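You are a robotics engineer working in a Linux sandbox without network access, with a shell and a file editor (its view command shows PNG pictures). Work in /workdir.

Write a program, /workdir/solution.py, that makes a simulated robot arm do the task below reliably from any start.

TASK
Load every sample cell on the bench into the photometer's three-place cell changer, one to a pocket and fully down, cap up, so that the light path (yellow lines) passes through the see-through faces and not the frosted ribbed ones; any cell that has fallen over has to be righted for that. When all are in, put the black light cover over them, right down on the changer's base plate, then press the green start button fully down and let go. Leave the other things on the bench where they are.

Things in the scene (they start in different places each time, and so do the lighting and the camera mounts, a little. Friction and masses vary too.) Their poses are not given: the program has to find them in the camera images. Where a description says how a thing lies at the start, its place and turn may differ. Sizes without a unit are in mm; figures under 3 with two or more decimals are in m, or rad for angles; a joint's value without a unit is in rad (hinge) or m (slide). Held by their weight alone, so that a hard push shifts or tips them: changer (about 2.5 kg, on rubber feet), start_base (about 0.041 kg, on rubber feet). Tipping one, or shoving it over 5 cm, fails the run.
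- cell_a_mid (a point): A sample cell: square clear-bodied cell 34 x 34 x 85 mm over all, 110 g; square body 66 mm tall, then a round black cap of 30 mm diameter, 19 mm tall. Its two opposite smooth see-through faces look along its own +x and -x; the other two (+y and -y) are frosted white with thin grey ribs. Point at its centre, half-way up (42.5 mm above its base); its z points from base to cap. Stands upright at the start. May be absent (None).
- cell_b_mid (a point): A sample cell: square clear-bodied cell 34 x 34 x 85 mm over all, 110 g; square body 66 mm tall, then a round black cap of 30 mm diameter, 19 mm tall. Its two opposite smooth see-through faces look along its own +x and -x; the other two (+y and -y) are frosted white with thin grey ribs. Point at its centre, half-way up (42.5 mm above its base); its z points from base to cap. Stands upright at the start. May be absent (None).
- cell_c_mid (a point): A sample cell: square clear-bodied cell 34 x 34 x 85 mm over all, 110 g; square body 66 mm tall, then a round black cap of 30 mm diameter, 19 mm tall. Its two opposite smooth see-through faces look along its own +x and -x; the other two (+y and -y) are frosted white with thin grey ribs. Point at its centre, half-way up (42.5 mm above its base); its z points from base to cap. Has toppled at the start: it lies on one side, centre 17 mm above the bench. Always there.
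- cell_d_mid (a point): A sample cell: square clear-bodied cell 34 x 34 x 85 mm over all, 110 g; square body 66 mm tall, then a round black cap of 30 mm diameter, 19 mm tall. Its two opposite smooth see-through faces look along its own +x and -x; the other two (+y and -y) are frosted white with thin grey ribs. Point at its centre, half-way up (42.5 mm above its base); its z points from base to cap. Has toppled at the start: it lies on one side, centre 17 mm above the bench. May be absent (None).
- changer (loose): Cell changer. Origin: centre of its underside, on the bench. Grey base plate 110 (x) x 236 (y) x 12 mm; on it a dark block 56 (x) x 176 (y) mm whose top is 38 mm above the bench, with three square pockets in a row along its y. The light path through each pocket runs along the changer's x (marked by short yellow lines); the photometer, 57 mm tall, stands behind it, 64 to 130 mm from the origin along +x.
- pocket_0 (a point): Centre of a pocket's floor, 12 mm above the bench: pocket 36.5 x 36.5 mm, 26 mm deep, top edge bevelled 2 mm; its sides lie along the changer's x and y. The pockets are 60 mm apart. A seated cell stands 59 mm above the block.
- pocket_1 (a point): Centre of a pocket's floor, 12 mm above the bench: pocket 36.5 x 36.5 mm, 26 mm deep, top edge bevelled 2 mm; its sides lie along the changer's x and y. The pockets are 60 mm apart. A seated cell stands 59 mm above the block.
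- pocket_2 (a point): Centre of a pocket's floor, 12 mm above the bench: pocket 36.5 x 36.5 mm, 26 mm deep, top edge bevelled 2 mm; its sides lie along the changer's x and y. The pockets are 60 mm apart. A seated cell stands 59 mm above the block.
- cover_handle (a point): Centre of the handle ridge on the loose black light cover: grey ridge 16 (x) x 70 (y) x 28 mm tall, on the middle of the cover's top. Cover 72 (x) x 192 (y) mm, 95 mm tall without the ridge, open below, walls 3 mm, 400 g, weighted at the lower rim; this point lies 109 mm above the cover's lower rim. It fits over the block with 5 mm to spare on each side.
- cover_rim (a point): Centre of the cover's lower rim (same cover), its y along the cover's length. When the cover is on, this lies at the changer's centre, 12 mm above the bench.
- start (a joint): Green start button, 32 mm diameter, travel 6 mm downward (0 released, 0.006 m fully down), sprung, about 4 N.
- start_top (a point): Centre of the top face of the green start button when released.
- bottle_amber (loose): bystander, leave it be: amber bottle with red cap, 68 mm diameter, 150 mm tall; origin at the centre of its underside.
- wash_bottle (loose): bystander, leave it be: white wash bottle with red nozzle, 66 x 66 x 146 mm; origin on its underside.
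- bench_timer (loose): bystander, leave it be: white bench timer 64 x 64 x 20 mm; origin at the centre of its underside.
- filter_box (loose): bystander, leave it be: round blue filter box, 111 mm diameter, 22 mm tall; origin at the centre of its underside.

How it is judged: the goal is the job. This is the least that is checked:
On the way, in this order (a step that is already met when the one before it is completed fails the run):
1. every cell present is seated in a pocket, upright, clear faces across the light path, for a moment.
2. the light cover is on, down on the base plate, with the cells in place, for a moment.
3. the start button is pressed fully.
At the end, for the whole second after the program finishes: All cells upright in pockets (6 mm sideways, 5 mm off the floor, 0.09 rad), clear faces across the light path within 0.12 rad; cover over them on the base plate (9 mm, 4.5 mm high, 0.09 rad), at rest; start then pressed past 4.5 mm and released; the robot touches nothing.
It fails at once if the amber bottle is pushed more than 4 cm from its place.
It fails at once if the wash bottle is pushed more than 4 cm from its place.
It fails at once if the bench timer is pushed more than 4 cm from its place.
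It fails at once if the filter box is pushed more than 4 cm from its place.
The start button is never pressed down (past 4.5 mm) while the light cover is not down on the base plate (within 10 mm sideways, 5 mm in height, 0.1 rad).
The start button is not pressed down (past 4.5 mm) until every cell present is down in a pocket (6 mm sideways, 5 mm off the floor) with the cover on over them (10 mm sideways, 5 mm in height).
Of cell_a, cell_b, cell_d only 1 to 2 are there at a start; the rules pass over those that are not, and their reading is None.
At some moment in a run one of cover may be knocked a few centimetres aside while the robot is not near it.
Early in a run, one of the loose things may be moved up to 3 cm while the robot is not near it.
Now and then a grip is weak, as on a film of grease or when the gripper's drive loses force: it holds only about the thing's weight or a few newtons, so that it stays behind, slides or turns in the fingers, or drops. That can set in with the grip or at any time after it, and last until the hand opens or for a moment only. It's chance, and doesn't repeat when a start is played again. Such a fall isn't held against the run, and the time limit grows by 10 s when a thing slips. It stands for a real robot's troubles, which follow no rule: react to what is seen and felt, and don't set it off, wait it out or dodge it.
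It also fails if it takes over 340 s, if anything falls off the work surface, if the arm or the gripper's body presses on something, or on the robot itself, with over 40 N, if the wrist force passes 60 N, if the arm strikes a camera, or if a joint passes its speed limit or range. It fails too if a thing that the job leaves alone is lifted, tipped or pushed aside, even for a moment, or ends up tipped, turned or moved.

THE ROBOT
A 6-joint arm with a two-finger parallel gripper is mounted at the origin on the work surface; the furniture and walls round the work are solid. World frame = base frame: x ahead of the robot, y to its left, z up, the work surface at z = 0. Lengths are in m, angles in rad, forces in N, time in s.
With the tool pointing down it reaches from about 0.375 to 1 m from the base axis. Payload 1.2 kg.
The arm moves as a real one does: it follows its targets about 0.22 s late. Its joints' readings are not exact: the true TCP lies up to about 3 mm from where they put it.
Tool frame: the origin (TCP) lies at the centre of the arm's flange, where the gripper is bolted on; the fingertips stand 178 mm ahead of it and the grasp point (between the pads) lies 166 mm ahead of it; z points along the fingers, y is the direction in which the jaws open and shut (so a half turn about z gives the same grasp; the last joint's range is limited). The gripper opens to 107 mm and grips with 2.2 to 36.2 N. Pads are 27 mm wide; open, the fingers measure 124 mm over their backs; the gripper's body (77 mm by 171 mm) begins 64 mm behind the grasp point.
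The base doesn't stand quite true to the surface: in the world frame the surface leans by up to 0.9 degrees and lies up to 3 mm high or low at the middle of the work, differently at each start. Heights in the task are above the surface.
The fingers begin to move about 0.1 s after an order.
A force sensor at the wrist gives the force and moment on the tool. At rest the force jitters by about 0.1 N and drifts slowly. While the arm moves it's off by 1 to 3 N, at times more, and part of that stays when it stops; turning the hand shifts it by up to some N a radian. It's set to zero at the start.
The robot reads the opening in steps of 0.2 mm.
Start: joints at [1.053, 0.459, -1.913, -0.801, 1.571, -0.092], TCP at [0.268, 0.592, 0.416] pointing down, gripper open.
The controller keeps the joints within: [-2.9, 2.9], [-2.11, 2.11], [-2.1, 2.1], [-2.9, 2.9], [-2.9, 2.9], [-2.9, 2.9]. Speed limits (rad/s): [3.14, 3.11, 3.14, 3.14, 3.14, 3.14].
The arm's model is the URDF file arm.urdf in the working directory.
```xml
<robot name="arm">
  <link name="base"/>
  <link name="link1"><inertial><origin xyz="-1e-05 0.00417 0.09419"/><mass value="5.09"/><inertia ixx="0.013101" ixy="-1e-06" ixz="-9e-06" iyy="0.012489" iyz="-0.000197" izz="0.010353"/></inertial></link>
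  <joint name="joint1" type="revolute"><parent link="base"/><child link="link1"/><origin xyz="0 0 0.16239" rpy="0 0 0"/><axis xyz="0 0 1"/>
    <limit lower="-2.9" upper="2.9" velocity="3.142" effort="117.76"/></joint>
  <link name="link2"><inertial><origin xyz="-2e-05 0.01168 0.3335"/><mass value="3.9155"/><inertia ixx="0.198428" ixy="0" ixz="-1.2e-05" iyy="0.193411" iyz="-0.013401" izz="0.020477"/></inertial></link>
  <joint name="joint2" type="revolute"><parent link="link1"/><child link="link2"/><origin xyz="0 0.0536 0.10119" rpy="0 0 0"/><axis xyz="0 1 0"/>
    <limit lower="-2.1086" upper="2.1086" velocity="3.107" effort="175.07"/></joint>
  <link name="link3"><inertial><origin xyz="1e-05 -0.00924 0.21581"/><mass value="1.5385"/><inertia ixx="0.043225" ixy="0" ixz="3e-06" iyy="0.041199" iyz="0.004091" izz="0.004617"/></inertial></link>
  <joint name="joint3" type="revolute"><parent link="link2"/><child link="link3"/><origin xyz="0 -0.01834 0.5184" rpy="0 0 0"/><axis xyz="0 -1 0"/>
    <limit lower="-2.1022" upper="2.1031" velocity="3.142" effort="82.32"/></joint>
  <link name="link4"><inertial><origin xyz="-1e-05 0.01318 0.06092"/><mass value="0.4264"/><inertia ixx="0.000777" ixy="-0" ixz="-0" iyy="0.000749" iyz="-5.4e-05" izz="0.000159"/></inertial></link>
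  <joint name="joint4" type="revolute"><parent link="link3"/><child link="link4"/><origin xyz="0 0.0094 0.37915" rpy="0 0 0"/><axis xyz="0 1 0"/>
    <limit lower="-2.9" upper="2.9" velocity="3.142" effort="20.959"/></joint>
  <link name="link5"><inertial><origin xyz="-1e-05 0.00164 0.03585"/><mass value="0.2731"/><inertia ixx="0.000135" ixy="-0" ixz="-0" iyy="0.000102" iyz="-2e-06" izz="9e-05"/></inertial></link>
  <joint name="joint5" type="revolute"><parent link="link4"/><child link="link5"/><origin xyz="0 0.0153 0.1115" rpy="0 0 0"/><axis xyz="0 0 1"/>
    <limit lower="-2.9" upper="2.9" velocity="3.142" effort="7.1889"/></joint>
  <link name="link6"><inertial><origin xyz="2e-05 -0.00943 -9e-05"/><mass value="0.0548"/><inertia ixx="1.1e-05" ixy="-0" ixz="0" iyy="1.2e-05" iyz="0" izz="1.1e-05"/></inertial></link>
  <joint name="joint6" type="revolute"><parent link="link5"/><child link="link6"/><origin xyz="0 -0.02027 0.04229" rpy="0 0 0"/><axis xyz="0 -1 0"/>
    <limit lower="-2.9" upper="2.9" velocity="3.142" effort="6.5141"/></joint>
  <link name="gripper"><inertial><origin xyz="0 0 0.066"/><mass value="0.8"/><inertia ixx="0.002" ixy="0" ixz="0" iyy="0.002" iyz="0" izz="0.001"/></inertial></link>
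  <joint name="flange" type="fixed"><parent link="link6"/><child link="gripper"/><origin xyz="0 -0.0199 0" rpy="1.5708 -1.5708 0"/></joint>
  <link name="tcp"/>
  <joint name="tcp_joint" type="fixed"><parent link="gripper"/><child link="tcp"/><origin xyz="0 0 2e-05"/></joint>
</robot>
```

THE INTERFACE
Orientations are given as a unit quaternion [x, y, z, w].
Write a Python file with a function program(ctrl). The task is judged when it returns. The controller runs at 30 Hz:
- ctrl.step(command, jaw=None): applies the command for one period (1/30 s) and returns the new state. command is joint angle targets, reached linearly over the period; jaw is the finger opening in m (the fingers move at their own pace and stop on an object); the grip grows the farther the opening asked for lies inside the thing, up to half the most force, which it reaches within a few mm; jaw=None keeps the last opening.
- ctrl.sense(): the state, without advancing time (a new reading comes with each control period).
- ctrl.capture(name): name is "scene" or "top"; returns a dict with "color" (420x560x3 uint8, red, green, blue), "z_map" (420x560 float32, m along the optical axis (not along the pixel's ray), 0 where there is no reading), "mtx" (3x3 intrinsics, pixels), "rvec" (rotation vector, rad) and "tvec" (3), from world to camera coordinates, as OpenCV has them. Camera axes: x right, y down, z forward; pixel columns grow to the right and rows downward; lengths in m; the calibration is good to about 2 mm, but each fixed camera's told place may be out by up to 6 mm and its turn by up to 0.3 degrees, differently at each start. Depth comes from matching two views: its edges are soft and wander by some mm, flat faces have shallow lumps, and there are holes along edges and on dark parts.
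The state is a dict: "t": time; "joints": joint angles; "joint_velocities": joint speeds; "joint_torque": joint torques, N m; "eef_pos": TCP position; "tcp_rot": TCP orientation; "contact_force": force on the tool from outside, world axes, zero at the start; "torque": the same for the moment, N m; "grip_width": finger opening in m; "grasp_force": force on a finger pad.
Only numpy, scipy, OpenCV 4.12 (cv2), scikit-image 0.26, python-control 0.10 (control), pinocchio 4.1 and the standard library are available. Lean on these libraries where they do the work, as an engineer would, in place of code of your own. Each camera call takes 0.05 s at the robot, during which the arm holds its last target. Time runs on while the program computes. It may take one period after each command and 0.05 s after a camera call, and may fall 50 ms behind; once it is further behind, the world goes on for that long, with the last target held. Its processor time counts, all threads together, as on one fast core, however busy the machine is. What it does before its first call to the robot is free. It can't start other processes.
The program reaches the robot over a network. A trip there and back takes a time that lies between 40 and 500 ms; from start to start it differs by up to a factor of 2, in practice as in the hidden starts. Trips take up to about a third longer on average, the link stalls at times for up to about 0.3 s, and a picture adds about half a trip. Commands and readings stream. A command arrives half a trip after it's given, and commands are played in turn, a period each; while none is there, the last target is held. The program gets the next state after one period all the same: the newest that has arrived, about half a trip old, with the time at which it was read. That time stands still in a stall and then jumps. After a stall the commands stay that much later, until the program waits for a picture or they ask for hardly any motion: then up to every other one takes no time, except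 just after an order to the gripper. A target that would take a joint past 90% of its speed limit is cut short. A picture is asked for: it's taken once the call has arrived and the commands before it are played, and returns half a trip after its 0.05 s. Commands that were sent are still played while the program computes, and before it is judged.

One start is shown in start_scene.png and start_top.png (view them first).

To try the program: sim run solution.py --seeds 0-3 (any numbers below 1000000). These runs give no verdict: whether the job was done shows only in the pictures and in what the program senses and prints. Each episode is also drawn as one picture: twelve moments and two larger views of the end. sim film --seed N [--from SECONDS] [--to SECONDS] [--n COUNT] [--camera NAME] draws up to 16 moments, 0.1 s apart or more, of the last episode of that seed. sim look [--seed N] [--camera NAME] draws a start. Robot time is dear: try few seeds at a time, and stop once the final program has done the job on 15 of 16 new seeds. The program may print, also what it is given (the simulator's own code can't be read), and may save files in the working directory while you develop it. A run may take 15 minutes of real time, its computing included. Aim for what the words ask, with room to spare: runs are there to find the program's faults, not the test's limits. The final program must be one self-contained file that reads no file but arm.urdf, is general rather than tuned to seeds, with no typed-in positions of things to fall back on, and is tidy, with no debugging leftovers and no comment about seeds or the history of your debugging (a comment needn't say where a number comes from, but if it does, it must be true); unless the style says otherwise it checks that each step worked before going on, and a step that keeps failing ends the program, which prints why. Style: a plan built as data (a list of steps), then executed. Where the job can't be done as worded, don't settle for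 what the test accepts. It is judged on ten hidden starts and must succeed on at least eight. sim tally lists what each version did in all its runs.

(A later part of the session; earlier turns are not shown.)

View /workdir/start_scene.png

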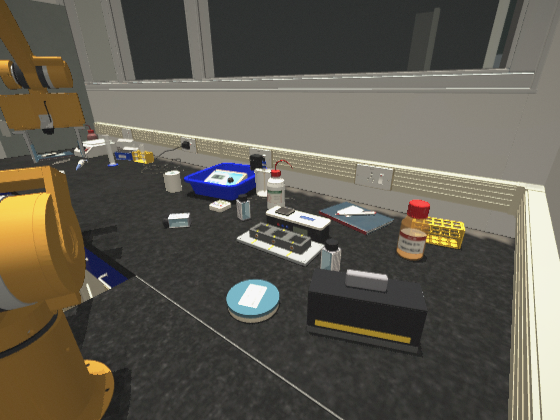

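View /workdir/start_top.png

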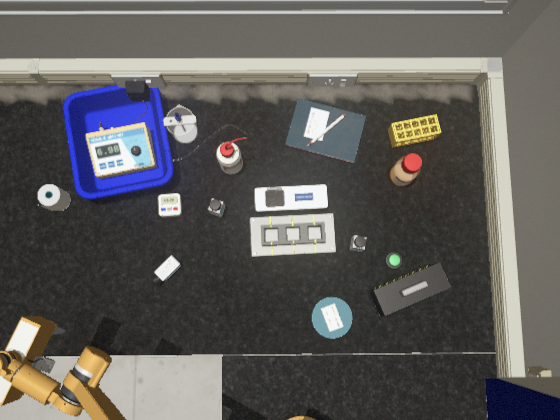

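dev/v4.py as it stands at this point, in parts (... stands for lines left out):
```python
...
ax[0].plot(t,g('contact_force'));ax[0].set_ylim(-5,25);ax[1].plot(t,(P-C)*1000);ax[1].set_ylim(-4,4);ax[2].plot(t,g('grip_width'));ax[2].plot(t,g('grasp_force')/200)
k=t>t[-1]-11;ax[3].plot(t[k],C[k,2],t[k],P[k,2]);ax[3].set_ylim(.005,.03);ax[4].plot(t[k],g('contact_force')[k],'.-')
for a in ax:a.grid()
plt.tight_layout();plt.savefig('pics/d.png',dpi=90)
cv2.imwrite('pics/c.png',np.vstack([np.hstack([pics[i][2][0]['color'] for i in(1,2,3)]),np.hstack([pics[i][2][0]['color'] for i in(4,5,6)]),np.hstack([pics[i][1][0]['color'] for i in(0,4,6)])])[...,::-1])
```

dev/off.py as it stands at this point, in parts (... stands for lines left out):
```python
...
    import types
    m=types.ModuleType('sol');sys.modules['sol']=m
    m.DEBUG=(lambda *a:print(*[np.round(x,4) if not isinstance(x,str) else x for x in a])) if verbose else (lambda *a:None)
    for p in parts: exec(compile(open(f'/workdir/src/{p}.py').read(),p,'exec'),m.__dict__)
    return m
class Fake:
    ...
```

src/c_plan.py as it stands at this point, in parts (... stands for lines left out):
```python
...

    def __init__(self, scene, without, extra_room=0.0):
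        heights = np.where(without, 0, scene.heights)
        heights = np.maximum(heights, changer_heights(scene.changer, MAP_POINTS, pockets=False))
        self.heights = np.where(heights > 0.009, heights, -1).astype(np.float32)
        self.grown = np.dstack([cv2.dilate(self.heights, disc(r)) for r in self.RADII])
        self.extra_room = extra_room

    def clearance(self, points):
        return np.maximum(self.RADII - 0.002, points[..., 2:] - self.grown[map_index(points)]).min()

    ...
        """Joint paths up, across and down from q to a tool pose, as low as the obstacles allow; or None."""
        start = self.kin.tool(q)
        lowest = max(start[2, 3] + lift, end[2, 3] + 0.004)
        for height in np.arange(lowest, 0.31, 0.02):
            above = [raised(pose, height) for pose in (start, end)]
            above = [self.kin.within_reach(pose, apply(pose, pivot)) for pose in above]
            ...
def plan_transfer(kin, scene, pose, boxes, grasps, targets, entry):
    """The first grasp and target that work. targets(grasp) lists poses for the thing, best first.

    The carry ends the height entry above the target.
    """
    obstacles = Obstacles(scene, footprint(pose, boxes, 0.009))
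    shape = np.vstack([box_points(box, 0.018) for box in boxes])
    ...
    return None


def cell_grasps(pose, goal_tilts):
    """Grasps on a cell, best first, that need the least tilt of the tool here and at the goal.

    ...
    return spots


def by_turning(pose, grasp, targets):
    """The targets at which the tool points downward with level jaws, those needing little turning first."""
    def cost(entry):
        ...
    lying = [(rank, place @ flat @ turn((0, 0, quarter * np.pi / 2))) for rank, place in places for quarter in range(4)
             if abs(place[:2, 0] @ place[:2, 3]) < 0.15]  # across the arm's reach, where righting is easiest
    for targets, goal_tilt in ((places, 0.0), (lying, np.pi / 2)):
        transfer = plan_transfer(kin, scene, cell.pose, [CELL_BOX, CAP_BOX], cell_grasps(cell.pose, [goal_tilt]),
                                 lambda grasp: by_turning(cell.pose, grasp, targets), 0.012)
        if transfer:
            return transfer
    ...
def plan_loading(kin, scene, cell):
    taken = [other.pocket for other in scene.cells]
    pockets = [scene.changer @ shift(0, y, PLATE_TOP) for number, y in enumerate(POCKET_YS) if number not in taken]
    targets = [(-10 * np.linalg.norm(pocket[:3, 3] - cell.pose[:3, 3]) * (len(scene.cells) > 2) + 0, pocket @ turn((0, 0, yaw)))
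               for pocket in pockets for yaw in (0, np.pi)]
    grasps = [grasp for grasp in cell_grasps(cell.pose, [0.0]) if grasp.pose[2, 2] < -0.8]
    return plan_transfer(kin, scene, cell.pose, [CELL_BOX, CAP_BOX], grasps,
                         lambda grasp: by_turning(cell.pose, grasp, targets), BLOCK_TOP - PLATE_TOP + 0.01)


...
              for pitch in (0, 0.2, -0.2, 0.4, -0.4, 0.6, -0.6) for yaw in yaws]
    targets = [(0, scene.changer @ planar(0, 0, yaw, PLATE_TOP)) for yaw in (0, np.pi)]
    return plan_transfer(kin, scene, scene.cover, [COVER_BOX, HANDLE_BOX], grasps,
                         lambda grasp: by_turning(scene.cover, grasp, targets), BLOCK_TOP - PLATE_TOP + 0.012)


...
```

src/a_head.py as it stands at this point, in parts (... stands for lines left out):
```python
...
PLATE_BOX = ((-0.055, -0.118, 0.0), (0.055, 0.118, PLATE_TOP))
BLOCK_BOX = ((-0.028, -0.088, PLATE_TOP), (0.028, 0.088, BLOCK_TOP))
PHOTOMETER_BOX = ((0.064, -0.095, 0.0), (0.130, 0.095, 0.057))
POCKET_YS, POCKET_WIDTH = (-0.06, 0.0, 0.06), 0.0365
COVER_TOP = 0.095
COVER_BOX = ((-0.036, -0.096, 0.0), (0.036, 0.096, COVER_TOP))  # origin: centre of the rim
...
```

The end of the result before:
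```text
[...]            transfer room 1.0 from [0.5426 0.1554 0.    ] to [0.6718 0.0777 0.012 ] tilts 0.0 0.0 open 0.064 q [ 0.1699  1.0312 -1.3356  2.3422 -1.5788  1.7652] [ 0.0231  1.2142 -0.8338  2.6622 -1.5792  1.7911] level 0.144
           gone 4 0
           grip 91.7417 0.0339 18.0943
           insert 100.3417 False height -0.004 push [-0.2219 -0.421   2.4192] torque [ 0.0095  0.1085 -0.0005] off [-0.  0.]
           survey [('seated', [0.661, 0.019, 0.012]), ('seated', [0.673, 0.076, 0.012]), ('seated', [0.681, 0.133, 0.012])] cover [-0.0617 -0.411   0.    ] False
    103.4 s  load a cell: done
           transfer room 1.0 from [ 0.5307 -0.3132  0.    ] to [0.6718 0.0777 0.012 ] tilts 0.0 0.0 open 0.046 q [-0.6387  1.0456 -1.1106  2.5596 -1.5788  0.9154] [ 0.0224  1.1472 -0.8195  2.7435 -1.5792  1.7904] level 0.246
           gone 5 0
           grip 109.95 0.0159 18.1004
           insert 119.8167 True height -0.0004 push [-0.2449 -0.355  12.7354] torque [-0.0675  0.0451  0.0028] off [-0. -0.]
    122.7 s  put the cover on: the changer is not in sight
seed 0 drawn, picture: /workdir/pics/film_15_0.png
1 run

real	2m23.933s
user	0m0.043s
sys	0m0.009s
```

View /workdir/pics/film_15_0.png

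```bash
cd /workdir; wc -l src/*; cat > dev/plot.py <<'E'
import sys;sys.path.insert(0,'dev')
from off import *
import matplotlib; matplotlib.use('Agg'); import matplotlib.pyplot as plt
from scipy.spatial.transform import Rotation as Rot
L=pickle.load(open(f'data/run_{sys.argv[1]}.pkl','rb'))['log']
spans=[tuple(map(float,a.split('-'))) for a in sys.argv[2:]]
fig,ax=plt.subplots(5,len(spans),figsize=(18,13),squeeze=False)
for j,(a,b) in enumerate(spans):
    l=[x for x in L if a<=x[2]['t']<=b];g=lambda k:np.array([x[2][k] for x in l]);t=g('t')
    P=g('eef_pos')+Rot.from_quat(g('tcp_rot')).as_matrix()[:,:,2]*.166
    for i,(n,y) in enumerate((('F',g('contact_force')),('M',g('torque')),('z',P[:,2]*1000),('w',g('grip_width')*1000),('grip',g('grasp_force')))):
        ax[i,j].plot(t,y,'.-',ms=2);ax[i,j].set_title(n);ax[i,j].grid()
plt.tight_layout();plt.savefig('pics/d.png',dpi=90)
E
python3 dev/plot.py 0 29-41 79-84 90-102
```

View /workdir/pics/d.png

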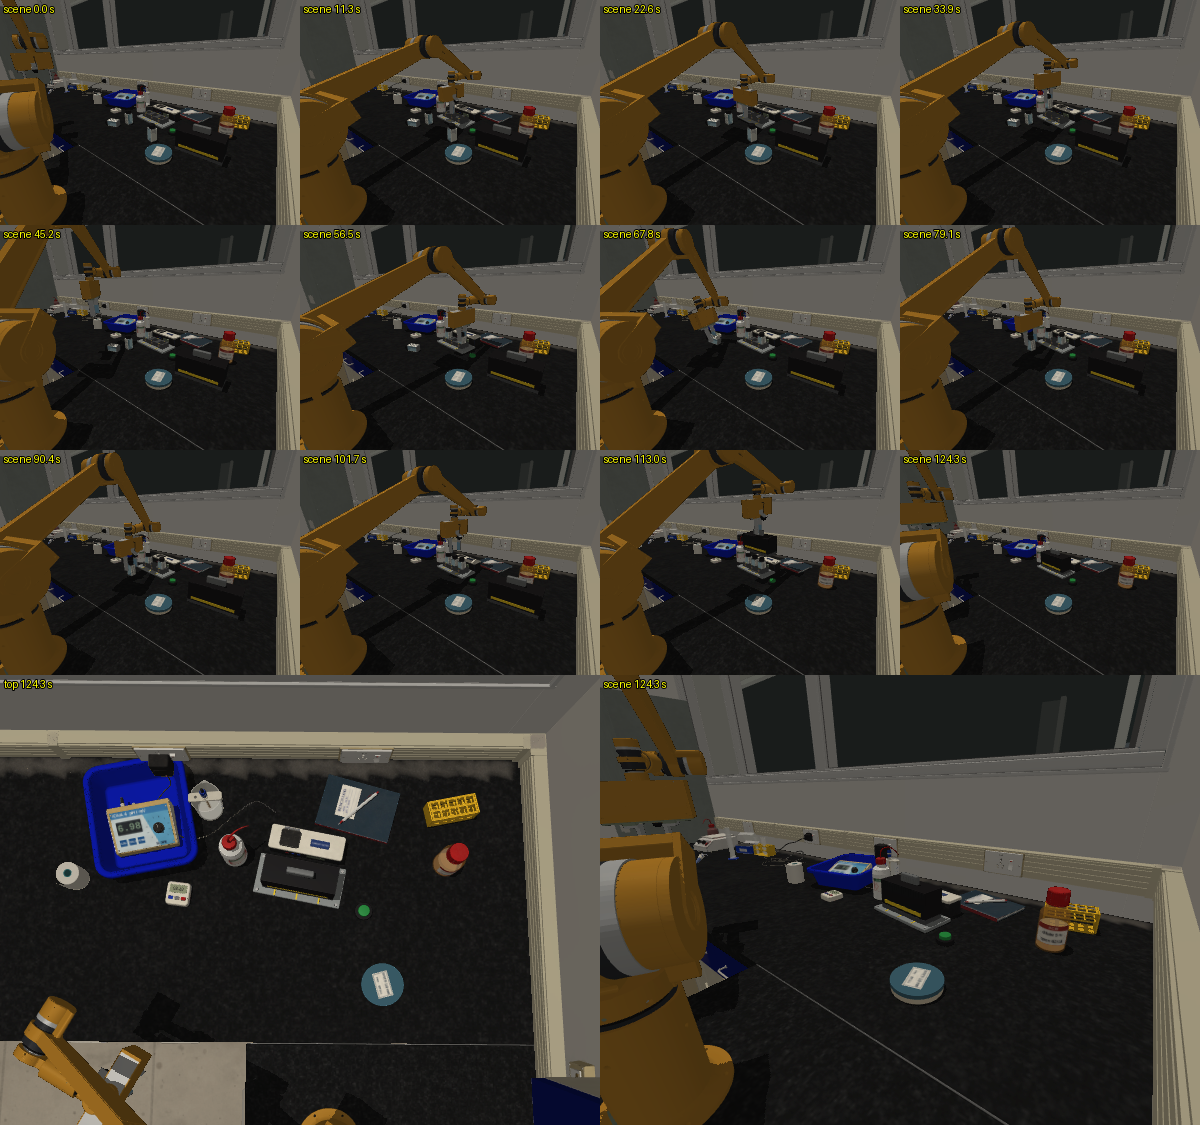

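```text
  125 src/a_head.py
  462 src/b_vision.py
  398 src/c_plan.py
  341 src/d_run.py
 1326 total
```

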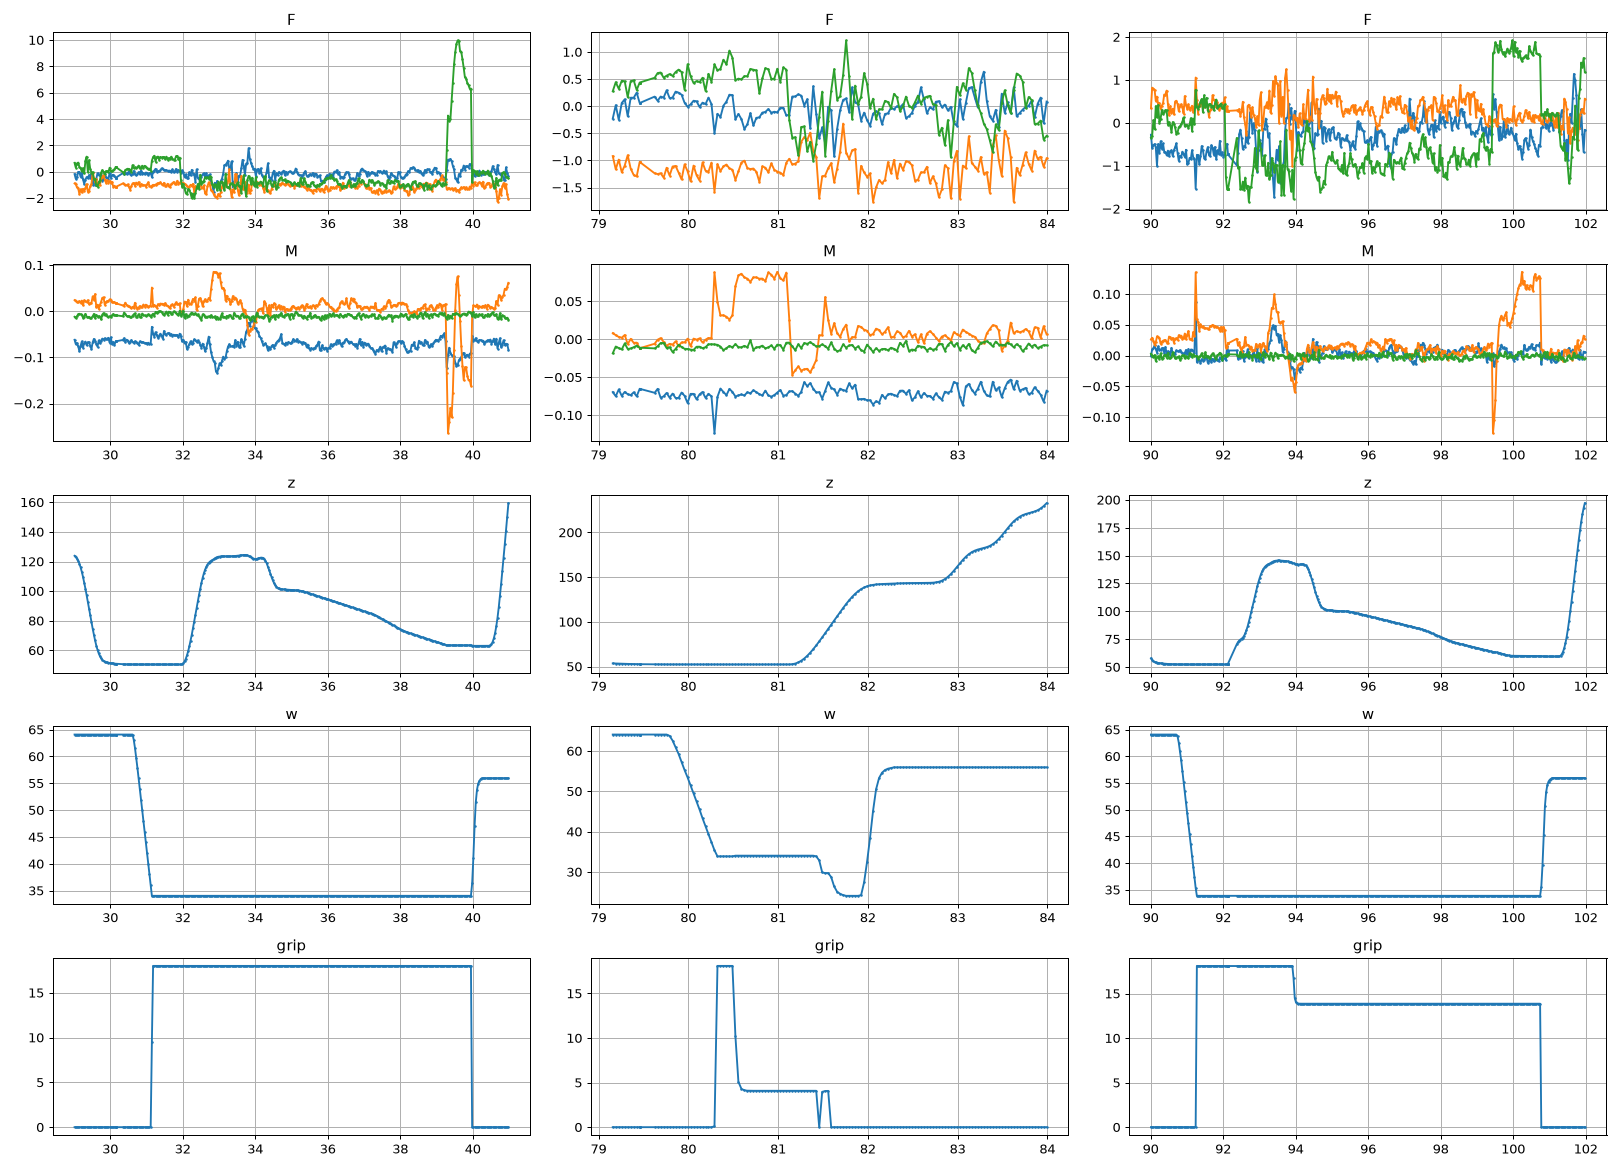

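```bash
cd /workdir; cat > dev/ed.py <<'E'
class Ed:
    def __init__(s,p):s.p='/workdir/src/'+p+'.py';s.s=open(s.p).read()
    def rep(s,a,b):
        assert s.s.count(a)==1,(s.s.count(a),a);s.s=s.s.replace(a,b)
    def between(s,a,b,new):
        i=s.s.index(a);j=s.s.index(b,i) if b else len(s.s);s.s=s.s[:i]+new+s.s[j:]
    def save(s):open(s.p,'w').write(s.s)
E
cat > /tmp/e1.py <<'E'
import sys;sys.path.insert(0,'/workdir/dev')
from ed import Ed
e=Ed('b_vision')
e.between('def find_changer','    pose = planar(x, y, yaw)','''def find_changer(top, heights, last):
    """Match the changer's heights to the map, near its last pose if there is one, then fit its base plate."""
    half, hidden_cost = 36, 0.012 ** 2
    window = np.dstack([*(np.indices((2 * half + 1,) * 2) - half) * MAP_STEP, np.zeros((2 * half + 1,) * 2)])
    centres = MAP_POINTS[half:-half, half:-half]
    seen = 1 - cv2.dilate((heights > 0.075).astype(np.float32), disc(0.012))
    low = np.clip(heights, 0, 0.045) * seen
    allowed = in_work_area(centres) if last is None else np.linalg.norm(centres - last[:3, 3], axis=-1) < 0.06
    matches = []
    for yaw in np.arange(-np.pi, np.pi, 0.1) if last is None else yaw_of(last) + np.arange(-3, 4) * 0.07:
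        model = np.minimum(changer_heights(planar(0, 0, yaw), window), 0.045)
        near = (changer_heights(planar(0, 0, yaw), window, 0.012) > 0).astype(np.float32)
        terms = (low ** 2 + (1 - seen) * hidden_cost, near), (low, -2 * model), (seen, model ** 2)
        squares = sum(cv2.matchTemplate(image, kernel, cv2.TM_CCORR) for image, kernel in terms) / near.sum()
        best, _, (column, row), _ = cv2.minMaxLoc(squares, allowed.astype(np.uint8))
        matches.append((best, *centres[row, column, :2], yaw))
    misfit, x, y, yaw = min(matches)
    DEBUG("cell?", misfit ** .5)
    if last is None and misfit > 0.8 * hidden_cost:
        raise StepFailed("the changer is not in sight")
''')
e.rep('''    return fit_outline(top, [box_solid(PLATE_BOX)], pose, keep=on_rim)[0]''','''    for blurs in ((2.0,), (1.2, 0.7)):
        pose = fit_outline(top, [box_solid(PLATE_BOX)], pose, blurs, on_rim)[0]
    return pose''')
e.rep('def settle_cell(top, pose):','def settle_cell(top, pose, changer):')
e.rep('''    if lean > 0.2:
        return pose
''','''    if lean > 0.2:
        return pose
    for y in POCKET_YS:
        pocket = changer @ shift(0, y, PLATE_TOP)
        if pose[2, 2] > 0.5 and np.linalg.norm(apply(pocket, CELL_MIDDLE) - middle) < 0.009:
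            return pocket
''')
e.rep('CELL_MIDDLE))\n            evidence','CELL_MIDDLE), changer)\n            evidence')
e.rep('''turn((0, side_ * pitch, 0)) @ shift(*-CELL_MIDDLE)
                           for pitch in pitches for side_ in (1, -1)]''','''turn((0, sign * pitch, 0)) @ shift(*-CELL_MIDDLE)
                           for pitch in pitches for sign in (1, -1)]''')
e.rep('''        self.changer = None
''','''        self.changer, self.cells = None, []
''')
e.rep('''        self.top = top
        return Scene(side, heights, changer, cover, find_button(top), cells)''','''        if cover is not None:  # seated cells are still there when the cover hides them
            hidden, found = footprint(cover, [COVER_BOX], 0.024), [cell.pocket for cell in cells]
            cells += [cell for cell in self.cells
                      if cell.state == "seated" and cell.pocket not in found and hidden[map_index(cell.pose[:3, 3])]]
        self.top = top
        self.cells = cells
        return Scene(side, heights, changer, cover, find_button(top), cells)''')
e.save()

e=Ed('c_plan')
e.rep('''pockets=False))
        self.heights = np.where(heights > 0.009, heights, -1).astype(np.float32)
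        self.grown = np.dstack([cv2.dilate(self.heights, disc(r)) for r in self.RADII])''','''pockets=False))
        for cell in scene.having("seated"):
            under = footprint(cell.pose, [CELL_BOX])
            heights[under] = np.maximum(heights[under], PLATE_TOP + CELL_HEIGHT)
        heights = np.where(heights > 0.009, heights, -1).astype(np.float32)
        self.grown = np.dstack([cv2.dilate(heights, disc(r)) for r in self.RADII])''')
e.rep('np.arange(lowest, 0.31, 0.02)','np.arange(lowest, 0.32, 0.012)')
e.rep('''    The carry ends the height entry above the target.
''','''    The carry ends the height entry above the target; the rest of the way is felt for.
''')
e.between('def cell_grasps','def by_turning','''def cell_grasps(pose, goal_tilt):
    """Grasps on a cell, best first: those that need little tilt of the tool, here and with its axis at goal_tilt."""
    upright = tilt_of(pose) < 0.6
    # A lying cell is taken a little above its axis, to keep the fingertips off the bench or a low neighbour.
    lifts = (0.0,) if upright else (0.0055, 0.018)
    upward = pose[2, :3] * (1, 1, 0)
    found = []
    for quarter, pitch in product(range(4), np.radians(np.arange(-165, 181, 15))):
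        grasp = planar(0, 0, quarter * np.pi / 2, 0.052 if upright else 0.042) @ turn((0, pitch, 0)) @ POINTING_DOWN
        here = pose @ grasp
        tilts = tilt_of(here @ POINTING_DOWN), abs(abs(pitch) - goal_tilt)
        if abs(here[2, 1]) > 0.72 or tilts[0] > 1.1 or tilts[1] > 1.45:
            continue
        for lift, spare in product(lifts, (0.03, 0.016)):
            cost = max(tilts) + abs(here[2, 1]) + 0.1 * (quarter % 2 == 0) + 0.2 * (spare < 0.02) + (lift > 0.01)
            found.append((cost, Grasp(shift(*lift * upward) @ grasp, CELL_WIDTH, spare)))
    if goal_tilt > 0 and abs(pose[2, 2]) < 0.3:  # by its two ends, if its sides are hemmed in
        for quarter, sign in product(range(4), (1, -1)):
            grasp = planar(0, 0, quarter * np.pi / 2, CELL_HEIGHT / 2) @ turn((sign * np.pi / 2, 0, 0))
            if (pose @ grasp)[2, 2] < -0.72:
                found.append((0.9, Grasp(shift(*lifts[0] * upward) @ grasp, CELL_HEIGHT, 0.02)))
    return [grasp for _, grasp in sorted(found, key=lambda entry: entry[0])]


def free_spots(scene, pose):
    """Places on the bench with room round them and in sight of the side camera, nearest the cell and changer first."""
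    heights = np.where(footprint(pose, [CELL_BOX, CAP_BOX], 0.009), 0, scene.heights)
    heights = np.maximum(heights, changer_heights(scene.changer, MAP_POINTS))
    gap = ndimage.distance_transform_edt((heights < 0.01) & (scene.heights > -0.02)) * MAP_STEP
    gap_to_tall = ndimage.distance_transform_edt(heights < 0.1) * MAP_STEP
    radius = np.hypot(MAP_POINTS[..., 0], MAP_POINTS[..., 1])
    cost = (0.5 * np.linalg.norm(MAP_POINTS - pose[:3, 3], axis=-1) - 1.5 * np.minimum(gap, 0.09)
            + np.linalg.norm(MAP_POINTS - scene.changer[:3, 3], axis=-1))
    cost[(gap < 0.055) | (gap_to_tall < 0.12) | (radius < 0.4) | (radius > 0.66) | (MAP_POINTS[..., 0] < 0.36)] = np.inf
    spots = []
    while len(spots) < 10 and np.isfinite(cost.min()):
        spot = MAP_POINTS[np.unravel_index(np.argmin(cost), MAP_SHAPE)]
        sight = np.linspace(spot + (0, 0, 0.035), scene.side.pose[:3, 3], 100)[:45]
        hidden = (heights[map_index(sight)] > sight[:, 2]).any()
        cost[np.linalg.norm(MAP_POINTS - spot, axis=-1) < (0.02 if hidden else 0.05)] = np.inf
        if not hidden:
            spots.append(spot)
    return spots


''')
e.rep('cell_grasps(cell.pose, [goal_tilt])','cell_grasps(cell.pose, goal_tilt)')
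e.rep('cell_grasps(cell.pose, [0.0])','cell_grasps(cell.pose, 0.0)')
e.rep('targets), 0.012)','targets), 0.028)')
e.rep('BLOCK_TOP - PLATE_TOP + 0.01)','POCKET_DEPTH + 0.022)')
e.rep('BLOCK_TOP - PLATE_TOP + 0.012)','POCKET_DEPTH + 0.022)')
e.rep('(-10 * np.linalg.norm(pocket[:3, 3] - cell.pose[:3, 3]) * (len(scene.cells) > 2) + 0, pocket','(10 * np.linalg.norm(pocket[:3, 3] - cell.pose[:3, 3]), pocket')
e.save()
e=Ed('a_head');e.rep('POCKET_YS, POCKET_WIDTH = (-0.06, 0.0, 0.06), 0.0365','POCKET_YS, POCKET_WIDTH, POCKET_DEPTH = (-0.06, 0.0, 0.06), 0.0365, 0.026');e.save()

e=Ed('d_run')
e.rep('0.7, 0.3, 0.15 ','0.6, 0.22, 0.12 ')
e.rep('COLLISION_FORCE = 14.0','COLLISION_FORCE = 14.0\nFIRM_GRIP = 15.5    # a sound grip presses with 18 N')
e.rep('ramp = np.hanning(15)[1:-1]','ramp = np.hanning(15 if self.held_width is None else 23)[1:-1]')
e.between('    def grip(self','    def approach','''    @property
    def firm(self):
        return self.state["grasp_force"] > FIRM_GRIP

    def grip(self, width):
        """Close gently on a thing, so that it centres without being knocked; once more if the grip feels weak."""
        for _ in range(3):
            for self.jaw in np.arange(self.jaw, width - 0.012, -0.06 * PERIOD):
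                self.tick()
            self.wait(0.55)
            DEBUG("grip", self.state["t"], self.state["grip_width"], self.state["grasp_force"])
            if abs(self.state["grip_width"] - width) > 0.003:
                raise StepFailed(f"the fingers closed to {1000 * self.state['grip_width']:.0f} mm, not {1000 * width:.0f}")
            if self.firm:
                self.held_width = width
                return
            print(f"{self.state['t']:5.1f} s  the grip is weak, taking hold again")
            self.set_jaw(width + 0.014)
        raise StepFailed("the grip stays weak")

''')
e.rep('''        self.move(way.rise, way.climb, speed=CARRY_SPEED)
''','''        above = [q for q in way.rise if self.kin.tool(q)[2, 3] > self.kin.tool(self.q)[2, 3]]
        self.move(*above, way.climb, speed=CARRY_SPEED)
''')
e.rep('''        self.cell_count = max(self.cell_count, len(self.scene.cells))
''','''        if not self.calibrated:
            self.cell_count = max(self.cell_count, len(self.scene.cells))
''')
e.between('    def carry_out','    def right_cell','''    def carry_out(self, transfer, put_down):
        """Pick a thing up, carry it and put it down. If that breaks off, it goes back to where it was."""
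        arm = self.arm
        arm.approach(transfer.pick, transfer.grasp.opening)
        self.confirm_scene()
        arm.move(transfer.pick.rise[::-1], speed=NEAR_SPEED)
        arm.settle()
        up, across, down = transfer.carry
        try:
            arm.grip(transfer.grasp.width)
            arm.move(up, speed=NEAR_SPEED)
            if not arm.firm:
                raise StepFailed("the grip went weak while lifting")
            arm.move(across, speed=CARRY_SPEED)
            arm.move(down, speed=NEAR_SPEED)
            arm.settle()
            put_down(transfer.place)
        except StepFailed:
            if arm.held_width is not None:
                self.put_back(np.vstack(transfer.carry))
            raise
        finally:
            arm.set_jaw(transfer.release)
        arm.withdraw(transfer.leave)
        self.look()

    def put_back(self, carry):
        pick = self.kin.tool(carry[0])
        way = carry[:1 + np.argmin(np.abs(carry - self.arm.q).max(1))]
        clear = [i for i, q in enumerate(way) if self.kin.tool(q)[2, 3] > pick[2, 3] + 0.025]
        if clear:
            self.arm.move(way[clear[0]:][::-1], speed=NEAR_SPEED, guarded=False)
        self.arm.settle()
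        self.set_down(pick)

    def set_down(self, place):
        """Lower the thing until the bench takes it."""
        top = self.kin.tool(self.arm.q)[2, 3] - place[2, 3]
        touched = self.arm.feel(DOWN, top + 0.004, lambda gone: 0.016 if top - gone > 0.008 else 0.008, 5.5)
        DEBUG("set down", touched, self.arm.pose[2, 3] - place[2, 3])
        self.arm.wait(0.2)

    def insert(self, place, weight, stride):
        """Lower the thing into a pocket, or over the block, stepping aside whenever it catches."""
        arm = self.arm
        rest = arm.force()
        search = iter([(0, 1), (0, -1), (1, 0), (-1, 0), (1, 1), (-1, -1), (1, -1), (-1, 1), (0, 2), (0, -2)])

        def speed(height):
            return 0.008 if height < 0.006 or abs(height - POCKET_DEPTH) < 0.005 else 0.015

        for _ in range(12):
            top = self.kin.tool(arm.q)[2, 3] - place[2, 3]
            touched = arm.feel(DOWN, top + 0.003, lambda gone: speed(top - gone), weight + 4.0, rest)
            arm.wait(0.1)
            push, height = arm.force(3) - rest, arm.pose[2, 3] - place[2, 3]
            DEBUG("insert", arm.state["t"], touched, "height", height, "push", push, "torque", arm.state["torque"], "off", arm.pose[:2, 3] - place[:2, 3], "grip", arm.state["grasp_force"])
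            sideways = np.linalg.norm(push[:2])
            if height < 0.003 or (height < POCKET_DEPTH - 0.005 and sideways < 2.5):
                arm.wait(0.2)
                return
            if sideways > max(2.0, 0.25 * push[2]):
                aside = self.kin.tool(arm.q)[:2, 3] - place[:2, 3] + push[:2] / sideways * stride / 2
            else:
                aside = self.scene.changer[:2, :2] @ next(search, (0, 0)) * stride
            arm.go(shift(z=0.003) @ self.kin.tool(arm.q), guarded=False)
            arm.go(shift(*aside, height + 0.003) @ place)
        raise StepFailed("the thing does not go down")

''')
e.rep('''        if len(self.scene.having("seated")) < self.cell_count:''','''        if len(self.scene.having("seated")) < max(self.cell_count, len(self.scene.cells), 1):''')
e.save()
E
python3 /tmp/e1.py; OPENBLAS_NUM_THREADS=1 python3 dev/offplan.py 0 1 2 3 4 5 6 7 8 9 10 11 | cut -c1-120 | grep -E "seed|FAIL|0.45|0.017\] tilts|Error|Trace"; for s in 0 2 9; do dev/run.sh $s & done; wait; cat data/out_{0,2,9}.txt | grep -v "gone [0-9] 0" | cut -c1-200
```

```text
--- seed 0
--- seed 1
--- seed 2
     transfer room 1.0 from [0.597 0.307 0.017] to [ 0.468 -0.038  0.017] tilts 0.0 0.0 open 0.064 q [ 0.434  1.308 -0.6
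--- seed 3
     transfer room 1.0 from [ 0.454 -0.331  0.   ] to [ 0.591 -0.122  0.012] tilts 0.2 0.2 open 0.046 q [-0.682  0.899 -
--- seed 4
     transfer room 1.0 from [0.453 0.415 0.017] to [0.572 0.232 0.   ] tilts 0.262 1.309 open 0.064 q [ 0.768  1.301 -0.
     transfer room 1.0 from [0.458 0.038 0.   ] to [0.629 0.022 0.012] tilts 0.0 0.0 open 0.064 q [-0.046  0.906 -1.668 
--- seed 5
     transfer room 0.45 from [0.695 0.158 0.   ] to [0.643 0.045 0.012] tilts 0.0 0.0 open 0.064 q [ 0.134  1.345 -0.566
--- seed 6
     transfer room 1.0 from [0.454 0.155 0.017] to [0.404 0.132 0.   ] tilts 0.785 0.785 open 0.064 q [ 0.592  1.126 -1.
--- seed 7
--- seed 8
--- seed 9
     transfer room 1.0 from [ 0.45  -0.006  0.017] to [ 0.472 -0.02   0.   ] tilts 0.262 1.309 open 0.064 q [-0.276  1.0
--- seed 10
--- seed 11
seed 0: ran (132.46 s, 4.07 s of it while the program computed)
  peaks (forces smoothed over 0.04 s; joint_speed as a share of its limit): {'wrist_N': 13.28, 'joint_speed': 0.7}
  printed:
           align [0.0043 0.0047 0.0026]
           survey [('standing', [0.477, -0.047, 0.0]), ('fallen', [0.486, 0.205, 0.017]), ('standing', [0.546, 0.18, 0.0])] cover [-0.0872 -0.365   0.    ] False
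           probing room 0.8 [0.     0.03   0.054  1.5708] [ 0.     -0.1175  0.024   1.5708] [-0.0575  0.03    0.024   3.1416]
           survey [('standing', [0.477, -0.047, -0.0]), ('fallen', [0.486, 0.205, 0.017]), ('standing', [0.546, 0.18, -0.0])] cover [-0.0872 -0.365   0.    ] False
           offset [-0.004  -0.0001 -0.0017] changer moved 0.0
     25.9 s  touch the changer: done
           transfer room 1.0 from [ 0.4766 -0.0466 -0.    ] to [0.66   0.0189 0.012 ] tilts 0.0 0.0 open 0.064 q [-0.2298  0.9308 -1.6278  2.1538 -1.5795  1.6884] [-0.0663  1.1801 -0.9193  2.6115 -1.5
           gone 13 0
           grip 32.85 0.034 17.9877
           insert 41.2833 True height -0.0008 push [ 1.0732 -0.4853  7.6075] torque [-0.0761 -0.1163 -0.0059] off [ 0. -0.] grip 17.988
           survey [('fallen', [0.486, 0.205, 0.017]), ('standing', [0.546, 0.18, 0.0]), ('seated', [0.66, 0.019, 0.012])] cover [-0.0871 -0.365   0.    ] False
     44.8 s  load a cell: done
           transfer room 1.0 from [0.5464 0.1797 0.    ] to [0.6835 0.1366 0.012 ] tilts 0.0 0.0 open 0.064 q [ 0.2112  1.0462 -1.2946  2.3679 -1.5786 -2.6967] [ 0.1085  1.2654 -0.7075  2.7366 -1.579 
           grip 51.4917 0.034 18.0551
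           insert 59.4583 True height 0.0018 push [ 1.0213 -0.4686  9.5285] torque [-0.0781  0.0334 -0.0053] off [ 0. -0.] grip 18.1014
           survey [('fallen', [0.486, 0.205, 0.017]), ('seated', [0.66, 0.019, 0.012]), ('seated', [0.684, 0.137, 0.012])] cover [-0.0617 -0.411   0.    ] False
     62.8 s  load a cell: done
           transfer room 1.0 from [0.486  0.2052 0.017 ] to [0.54  0.156 0.   ] tilts 0.5236 1.0472 open 0.064 q [ 0.5521  1.1494 -1.319   2.3979 -1.0763 -1.2465] [-0.1461  0.9283 -1.7961  1.4126 -2.5
           grip 69.025 0.0339 18.0893
           set down True 0.0023
           survey [('standing', [0.54, 0.156, 0.0]), ('seated', [0.66, 0.019, 0.012]), ('seated', [0.684, 0.137, 0.012])] cover [-0.0617 -0.4111  0.    ] False
     78.1 s  right a cell: done
           transfer room 1.0 from [0.5404 0.1558 0.    ] to [0.6718 0.0777 0.012 ] tilts 0.0 0.0 open 0.064 q [ 0.1713  1.0285 -1.3428  2.3377 -1.5788  2.2634] [ 0.0231  1.2142 -0.8338  2.6622 -1.5792
           grip 84.65 0.0339 18.0996
           insert 94.35 True height -0.0004 push [ 1.0988 -0.2904  8.473 ] torque [-0.0076 -0.0381 -0.004 ] off [0. 0.] grip 18.1008
           survey [('seated', [0.66, 0.019, 0.012]), ('seated', [0.672, 0.078, 0.012]), ('seated', [0.684, 0.137, 0.012])] cover [-0.0617 -0.411   0.    ] False
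     97.8 s  load a cell: done
           transfer room 1.0 from [ 0.5307 -0.3132  0.    ] to [0.6718 0.0777 0.012 ] tilts 0.0 0.0 open 0.046 q [-0.6387  1.0456 -1.1107  2.5595 -1.5788  0.9155] [ 0.0224  1.1472 -0.8195  2.7435 -1.5
           grip 104.2667 0.0159 18.1003
           insert 115.3 True height -0.0004 push [-0.0655  0.0645 11.3827] torque [-0.0552  0.1036 -0.0017] off [-0. -0.] grip 18.0901
           survey [('seated', [0.66, 0.019, 0.012]), ('seated', [0.672, 0.078, 0.012]), ('seated', [0.684, 0.137, 0.012])] cover [ 0.0004 -0.0012  0.012 ] True
    118.6 s  put the cover on: done
           press [ 0.5894 -0.0933  0.0234] [[43.6648 43.5324 43.4122 43.084  42.5549 41.9646 41.3748 40.786  40.2014 39.6104 39.0079 38.4111 37.8208 37.2126 36.6131 36.0101 35.4078 34.8118 34.3874 33.
      30.7733 30.1747 29.5768 28.9618 28.5506 28.5158]
     [ 0.1706  0.0034 -0.0795  0.1147 -0.2287 -0.0144 -0.0216  0.0943  0.3108  0.335   0.2611 -0.0015 -0.2463  0.0126  0.3242  0.023   0.0008  0.0003  1.2113  1.6978  1.9067  2.1671  2.0529  2.7218
       3.2082  3.3329  3.6763  3.8103  6.8286  9.248 ]]
           travel 0.0061
           survey [('seated', [0.66, 0.019, 0.012]), ('seated', [0.672, 0.078, 0.012]), ('seated', [0.684, 0.137, 0.012])] cover [ 0.0004 -0.0012  0.012 ] True
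    130.0 s  press start: done
    The cells are loaded and covered, and start has been pressed.
seed 0 drawn, picture: /workdir/pics/film_17_0.png
1 run
seed 2: stopped at 230.76 s: the program stopped with an error, or used up its computing time (230.76 s, 5.56 s of it while the program computed)
  peaks (forces smoothed over 0.04 s; joint_speed as a share of its limit): {'wrist_N': 15.71, 'joint_speed': 0.69}
  printed:
           align [0.0048 0.0011 0.0027]
           survey [('fallen', [0.508, 0.144, 0.017]), ('fallen', [0.597, 0.307, 0.017]), ('fallen', [0.683, 0.109, -0.004])] cover [-0.0442 -0.3195  0.    ] False
           probing room 0.8 [0.     0.03   0.054  1.5708] [0.     0.1175 0.024  1.5708] [-0.0575  0.03    0.024   3.1416]
           survey [('fallen', [0.508, 0.144, 0.017]), ('fallen', [0.597, 0.307, 0.017]), ('standing', [0.69, 0.093, 0.0])] cover [-0.0441 -0.3195  0.    ] False
           offset [-0.0044 -0.0032 -0.0096] changer moved 0.0
     27.2 s  touch the changer: done
           transfer room 1.0 from [0.5079 0.1438 0.017 ] to [0.444 0.052 0.   ] tilts 0.7854 0.7854 open 0.064 q [-0.2256  1.0918 -1.6166  2.037  -2.3684  1.52  ] [ 0.2991  1.1223 -1.5886  2.2768 -0.8
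           grip 33.7167 0.034 18.0036
           set down True 0.0026
           survey [('standing', [0.445, 0.051, -0.0]), ('fallen', [0.597, 0.307, 0.017]), ('standing', [0.69, 0.092, 0.0])] cover [-0.0442 -0.3195  0.    ] False
     43.0 s  right a cell: done
           transfer room 1.0 from [ 0.4453  0.0508 -0.    ] to [0.5836 0.0081 0.012 ] tilts 0.0 0.0 open 0.064 q [-0.0349  0.9    -1.7309  2.0763 -1.5828 -0.012 ] [-0.1008  1.0463 -1.2656  2.3961 -1.5
           grip 49.4167 0.0339 18.0874
           insert 55.2833 True height 0.0251 push [ 1.265   0.7434 10.2029] torque [-0.0939 -0.2681  0.0253] off [-0.      0.0001] grip 18.0884
           insert 59.85 True height -0.0006 push [1.803  0.208  8.6885] torque [-0.0316 -0.1494 -0.0036] off [0.0005 0.003 ] grip 18.0814
           survey [('seated', [0.584, 0.008, 0.012]), ('fallen', [0.597, 0.307, 0.017]), ('standing', [0.69, 0.093, 0.0])] cover [-0.0021 -0.339   0.    ] False
     63.2 s  load a cell: done
           transfer room 1.0 from [0.5968 0.3067 0.017 ] to [0.6    0.0975 0.017 ] tilts 0.0 0.0 open 0.064 q [ 0.433   1.3061 -0.7252  2.6711 -1.5792 -0.98  ] [ 0.1227  1.1495 -1.1336  2.4222 -1.5819
           grip 69.375 0.0339 18.0878
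           set down True 0.0006
           survey [('seated', [0.584, 0.008, 0.012]), ('fallen', [0.602, 0.097, 0.017]), ('standing', [0.69, 0.093, 0.0])] cover [-0.0021 -0.339   0.    ] False
     79.8 s  right a cell: the cell is not standing yet
           survey [('seated', [0.584, 0.008, 0.012]), ('fallen', [0.602, 0.097, 0.017]), ('standing', [0.69, 0.093, 0.0])] cover [-0.0021 -0.339   0.    ] False
           transfer room 1.0 from [0.6902 0.0926 0.    ] to [ 0.5738 -0.0511  0.012 ] tilts 0.0 0.0 open 0.064 q [ 0.0387  1.2756 -0.723   2.7077 -1.5824 -2.0732] [-0.2059  1.0374 -1.2925  2.3795 -1.5
           grip 87.3917 0.034 17.9296
           insert 94.925 True height 0.0223 push [ 1.3235 -2.3379 11.1288] torque [-0.3623 -0.2853 -0.0348] off [-0.     -0.0002] grip 18.1001
           insert 97.1583 True height 0.0226 push [-0.2256 -1.1275 10.6939] torque [-0.0544 -0.02    0.0026] off [0.0006 0.0029] grip 18.1
           insert 101.425 True height -0.0003 push [1.6662 2.2102 9.2921] torque [ 0.3599 -0.3001 -0.035 ] off [-0.0005 -0.0027] grip 18.1001
           survey [('seated', [0.574, -0.051, 0.012]), ('seated', [0.584, 0.008, 0.012]), ('fallen', [0.602, 0.097, 0.017])] cover [-0.0021 -0.339   0.    ] False
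    104.8 s  load a cell: done
           transfer room 0.45 from [0.6016 0.0972 0.017 ] to [0.6  0.14 0.  ] tilts 0.2618 1.309 open 0.064 q [ 0.2072  1.1793 -1.0636  2.5183 -1.3256 -1.3495] [ 0.4141  0.891  -1.8973  0.7783 -0.6817
           grip 110.8583 0.0339 18.1001
           set down True -0.0009
           survey [('seated', [0.574, -0.051, 0.012]), ('seated', [0.584, 0.008, 0.012]), ('standing', [0.602, 0.138, 0.0])] cover [-0.0021 -0.339   0.    ] False
    120.6 s  right a cell: done
           transfer room 1.0 from [0.6022 0.1385 0.    ] to [ 0.564  -0.1103  0.012 ] tilts 0.0 0.0 open 0.064 q [ 0.1201  1.1122 -1.13    2.4633 -1.5819  0.6436] [-0.3112  1.0377 -1.295   2.3779 -1.5
           grip 126.9167 0.0339 18.0757
           insert 136.6833 True height 0.0009 push [ 1.0209 -0.0055 10.1978] torque [-0.089  -0.1882  0.0029] off [0.     0.0001] grip 18.0653
           survey [('seated', [0.564, -0.11, 0.012]), ('seated', [0.574, -0.051, 0.012]), ('seated', [0.584, 0.008, 0.012])] cover [-0.0021 -0.3391  0.    ] False
    140.2 s  load a cell: done
           transfer room 1.0 from [ 0.5163 -0.3851  0.    ] to [ 0.5739 -0.051   0.012 ] tilts 0.4 0.4 open 0.1 q [-0.7468  0.8894 -1.3413  2.0856 -1.5777  0.0159] [-0.2137  0.7601 -1.5846  1.965  -1.
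           grip 146.8333 0.0699 18.1007
           insert 157.7333 True height -0.0002 push [-2.2879  0.2093 14.3342] torque [ 0.1195 -0.0899 -0.0249] off [0.0001 0.    ] grip 18.1021
           survey [('seated', [0.564, -0.11, 0.012]), ('seated', [0.574, -0.051, 0.012]), ('seated', [0.584, 0.008, 0.012])] cover [0.0018 0.     0.012 ] True
    160.8 s  put the cover on: done
           press [ 0.4718 -0.2377  0.0216] [[41.8364 41.7327 41.5995 41.2405 40.7018 40.1177 39.5258 38.9448 38.355  37.7534 37.1627 36.5577 35.9595 35.3606 34.8379 34.3492 33.7421 33.1219 32.5086 31.
      28.909  28.817 ]
     [ 0.1959 -0.038   0.055  -0.1212 -0.0228 -0.0472 -0.002  -0.3828 -0.0995 -0.2632 -0.5215 -0.2122 -0.2125 -0.6537  0.7643  1.1982  1.2601  1.8075  1.8397  2.3101  2.7722  3.3906  3.4785  3.5296
       4.5105  8.7864]]
           travel 0.0061
    169.6 s  press start: the hand ran into something
           survey [('seated', [0.564, -0.11, 0.012]), ('seated', [0.574, -0.051, 0.012]), ('seated', [0.584, 0.008, 0.012])] cover [0.0017 0.     0.012 ] True
           press [ 0.4718 -0.2376  0.0216] [[41.783  41.6787 41.5878 41.2949 40.7894 40.213  39.6206 39.0379 38.4475 37.8523 37.2563 36.6565 36.0592 35.4602 34.9066 34.4376 33.846  33.2188 32.6059 31.
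      28.9907 28.8213 28.7601]
     [-0.1974 -0.0817 -0.2034 -0.0214 -0.2571 -0.2482 -0.203  -0.5243 -0.4203 -0.5956 -0.5302 -0.656  -0.6664 -0.2623  0.2343  0.7343  1.2262  1.3532  1.8385  1.9589  2.325   2.5589  2.9499  3.1486
       3.4505  8.5397 10.8185]]
           travel 0.0055
    183.6 s  press start: the hand ran into something
           survey [('seated', [0.564, -0.11, 0.012]), ('seated', [0.574, -0.051, 0.012]), ('seated', [0.584, 0.008, 0.012])] cover [0.0016 0.     0.012 ] True
           press [ 0.4718 -0.2374  0.0222] [[42.3869 42.2755 42.145  41.7867 41.2501 40.668  40.0769 39.4911 38.896  38.3032 37.7078 37.1071 36.5117 35.9049 35.3078 34.804  34.2911 33.6925 33.0643 32.
      29.4402 28.8818 28.8119]
     [ 0.1154  0.0539  0.0232 -0.1218 -0.1865 -0.467  -0.2663 -0.5345 -0.4558 -0.748  -0.6311 -0.8904 -0.5918 -0.4744 -0.4129  0.5866  0.9238  0.8326  1.2393  1.8101  2.3771  2.5948  2.9282  3.2796
       3.579   4.9429  9.1251]]
           travel 0.0051
    197.7 s  press start: the hand ran into something
           survey [('seated', [0.564, -0.11, 0.012]), ('seated', [0.574, -0.051, 0.012]), ('seated', [0.584, 0.008, 0.012])] cover [ 0.0017 -0.      0.012 ] True
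           press [ 0.4718 -0.2374  0.0223] [[42.5012 42.3983 42.2674 41.9058 41.3687 40.7825 40.1954 39.6049 39.0184 38.4189 37.8264 37.2211 36.6309 36.0282 35.434  34.8817 34.4165 33.8124 33.1862 32.
      30.2521 29.7026 29.1223 28.8274 28.7777]
     [ 0.0842  0.2986  0.1288  0.0705  0.1795  0.1099  0.0434 -0.0732 -0.4358 -0.3276 -0.3917 -0.3766 -0.3248 -0.1972 -0.1564  0.6571  1.2228  1.8063  1.9533  2.1826  2.1613  2.7869  2.9277  3.0413
       3.2773  3.5128  3.5548  7.9371 10.2486]]
           travel 0.0061
    211.8 s  press start: the hand ran into something
           survey [('seated', [0.564, -0.11, 0.012]), ('seated', [0.574, -0.051, 0.012]), ('seated', [0.584, 0.008, 0.012])] cover [ 0.0017 -0.      0.012 ] True
           press [ 0.4719 -0.2377  0.0206] [[40.8375 40.7357 40.5992 40.2424 39.7108 39.1165 38.5295 37.9485 37.3534 36.7602 36.1635 35.562  34.9788 34.5381 33.9602 33.3284 32.7082 32.1062 31.5012 30.
      28.7718]
     [ 0.1108  0.1687  0.296  -0.0102 -0.0815  0.3061 -0.0014  0.1305 -0.0203  0.0566 -0.1565  0.184   0.0429  0.751   1.2712  1.522   1.9408  2.2504  2.4761  2.7116  2.8272  3.1133  3.2295  7.9147
      10.2257]]Traceback (most recent call last):
      File "/workdir/dev/dbg_2.py", line 1407, in program
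        _pk.dump({k:_L[k] for k in('log','snaps')},open('/workdir/data/run_2.pkl','wb'))
        ~~~~~~~~^^^^^^^^^^^^^^^^^^^^^^^^^^^^^^^^^^^^^^^^^^^^^^^^^^^^^^^^^^^^^^^^^^^^^^^^
    OSError: [Errno 27] File too large
    
           travel 0.0058
    225.6 s  press start: the hand ran into something
    Giving up: 'press start' failed 5 times running.
seed 2 drawn, picture: /workdir/pics/film_18_2.png
1 run
seed 9: stopped at 3.24 s: the program stopped with an error, or used up its computing time (3.24 s)
  peaks (forces smoothed over 0.04 s; joint_speed as a share of its limit): {'wrist_N': 0.71, 'joint_speed': 0.56}
  printed:
    Traceback (most recent call last):
      File "/workdir/dev/dbg_9.py", line 1405, in program
        try:_program(_C(ctrl))
            ~~~~~~~~^^^^^^^^^^
      File "/workdir/dev/dbg_9.py", line 1366, in program
        job.begin()
        ~~~~~~~~~^^
      File "/workdir/dev/dbg_9.py", line 1176, in begin
        self.eyes.align()
        ~~~~~~~~~~~~~~~^^
      File "/workdir/dev/dbg_9.py", line 559, in align
        self.changer = find_changer(top, heights, None)
                       ~~~~~~~~~~~~^^^^^^^^^^^^^^^^^^^^
      File "/workdir/dev/dbg_9.py", line 318, in find_changer
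        raise StepFailed("the changer is not in sight")
    program.StepFailed: the changer is not in sight
seed 9 drawn, picture: /workdir/pics/film_16_9.png
1 run
```

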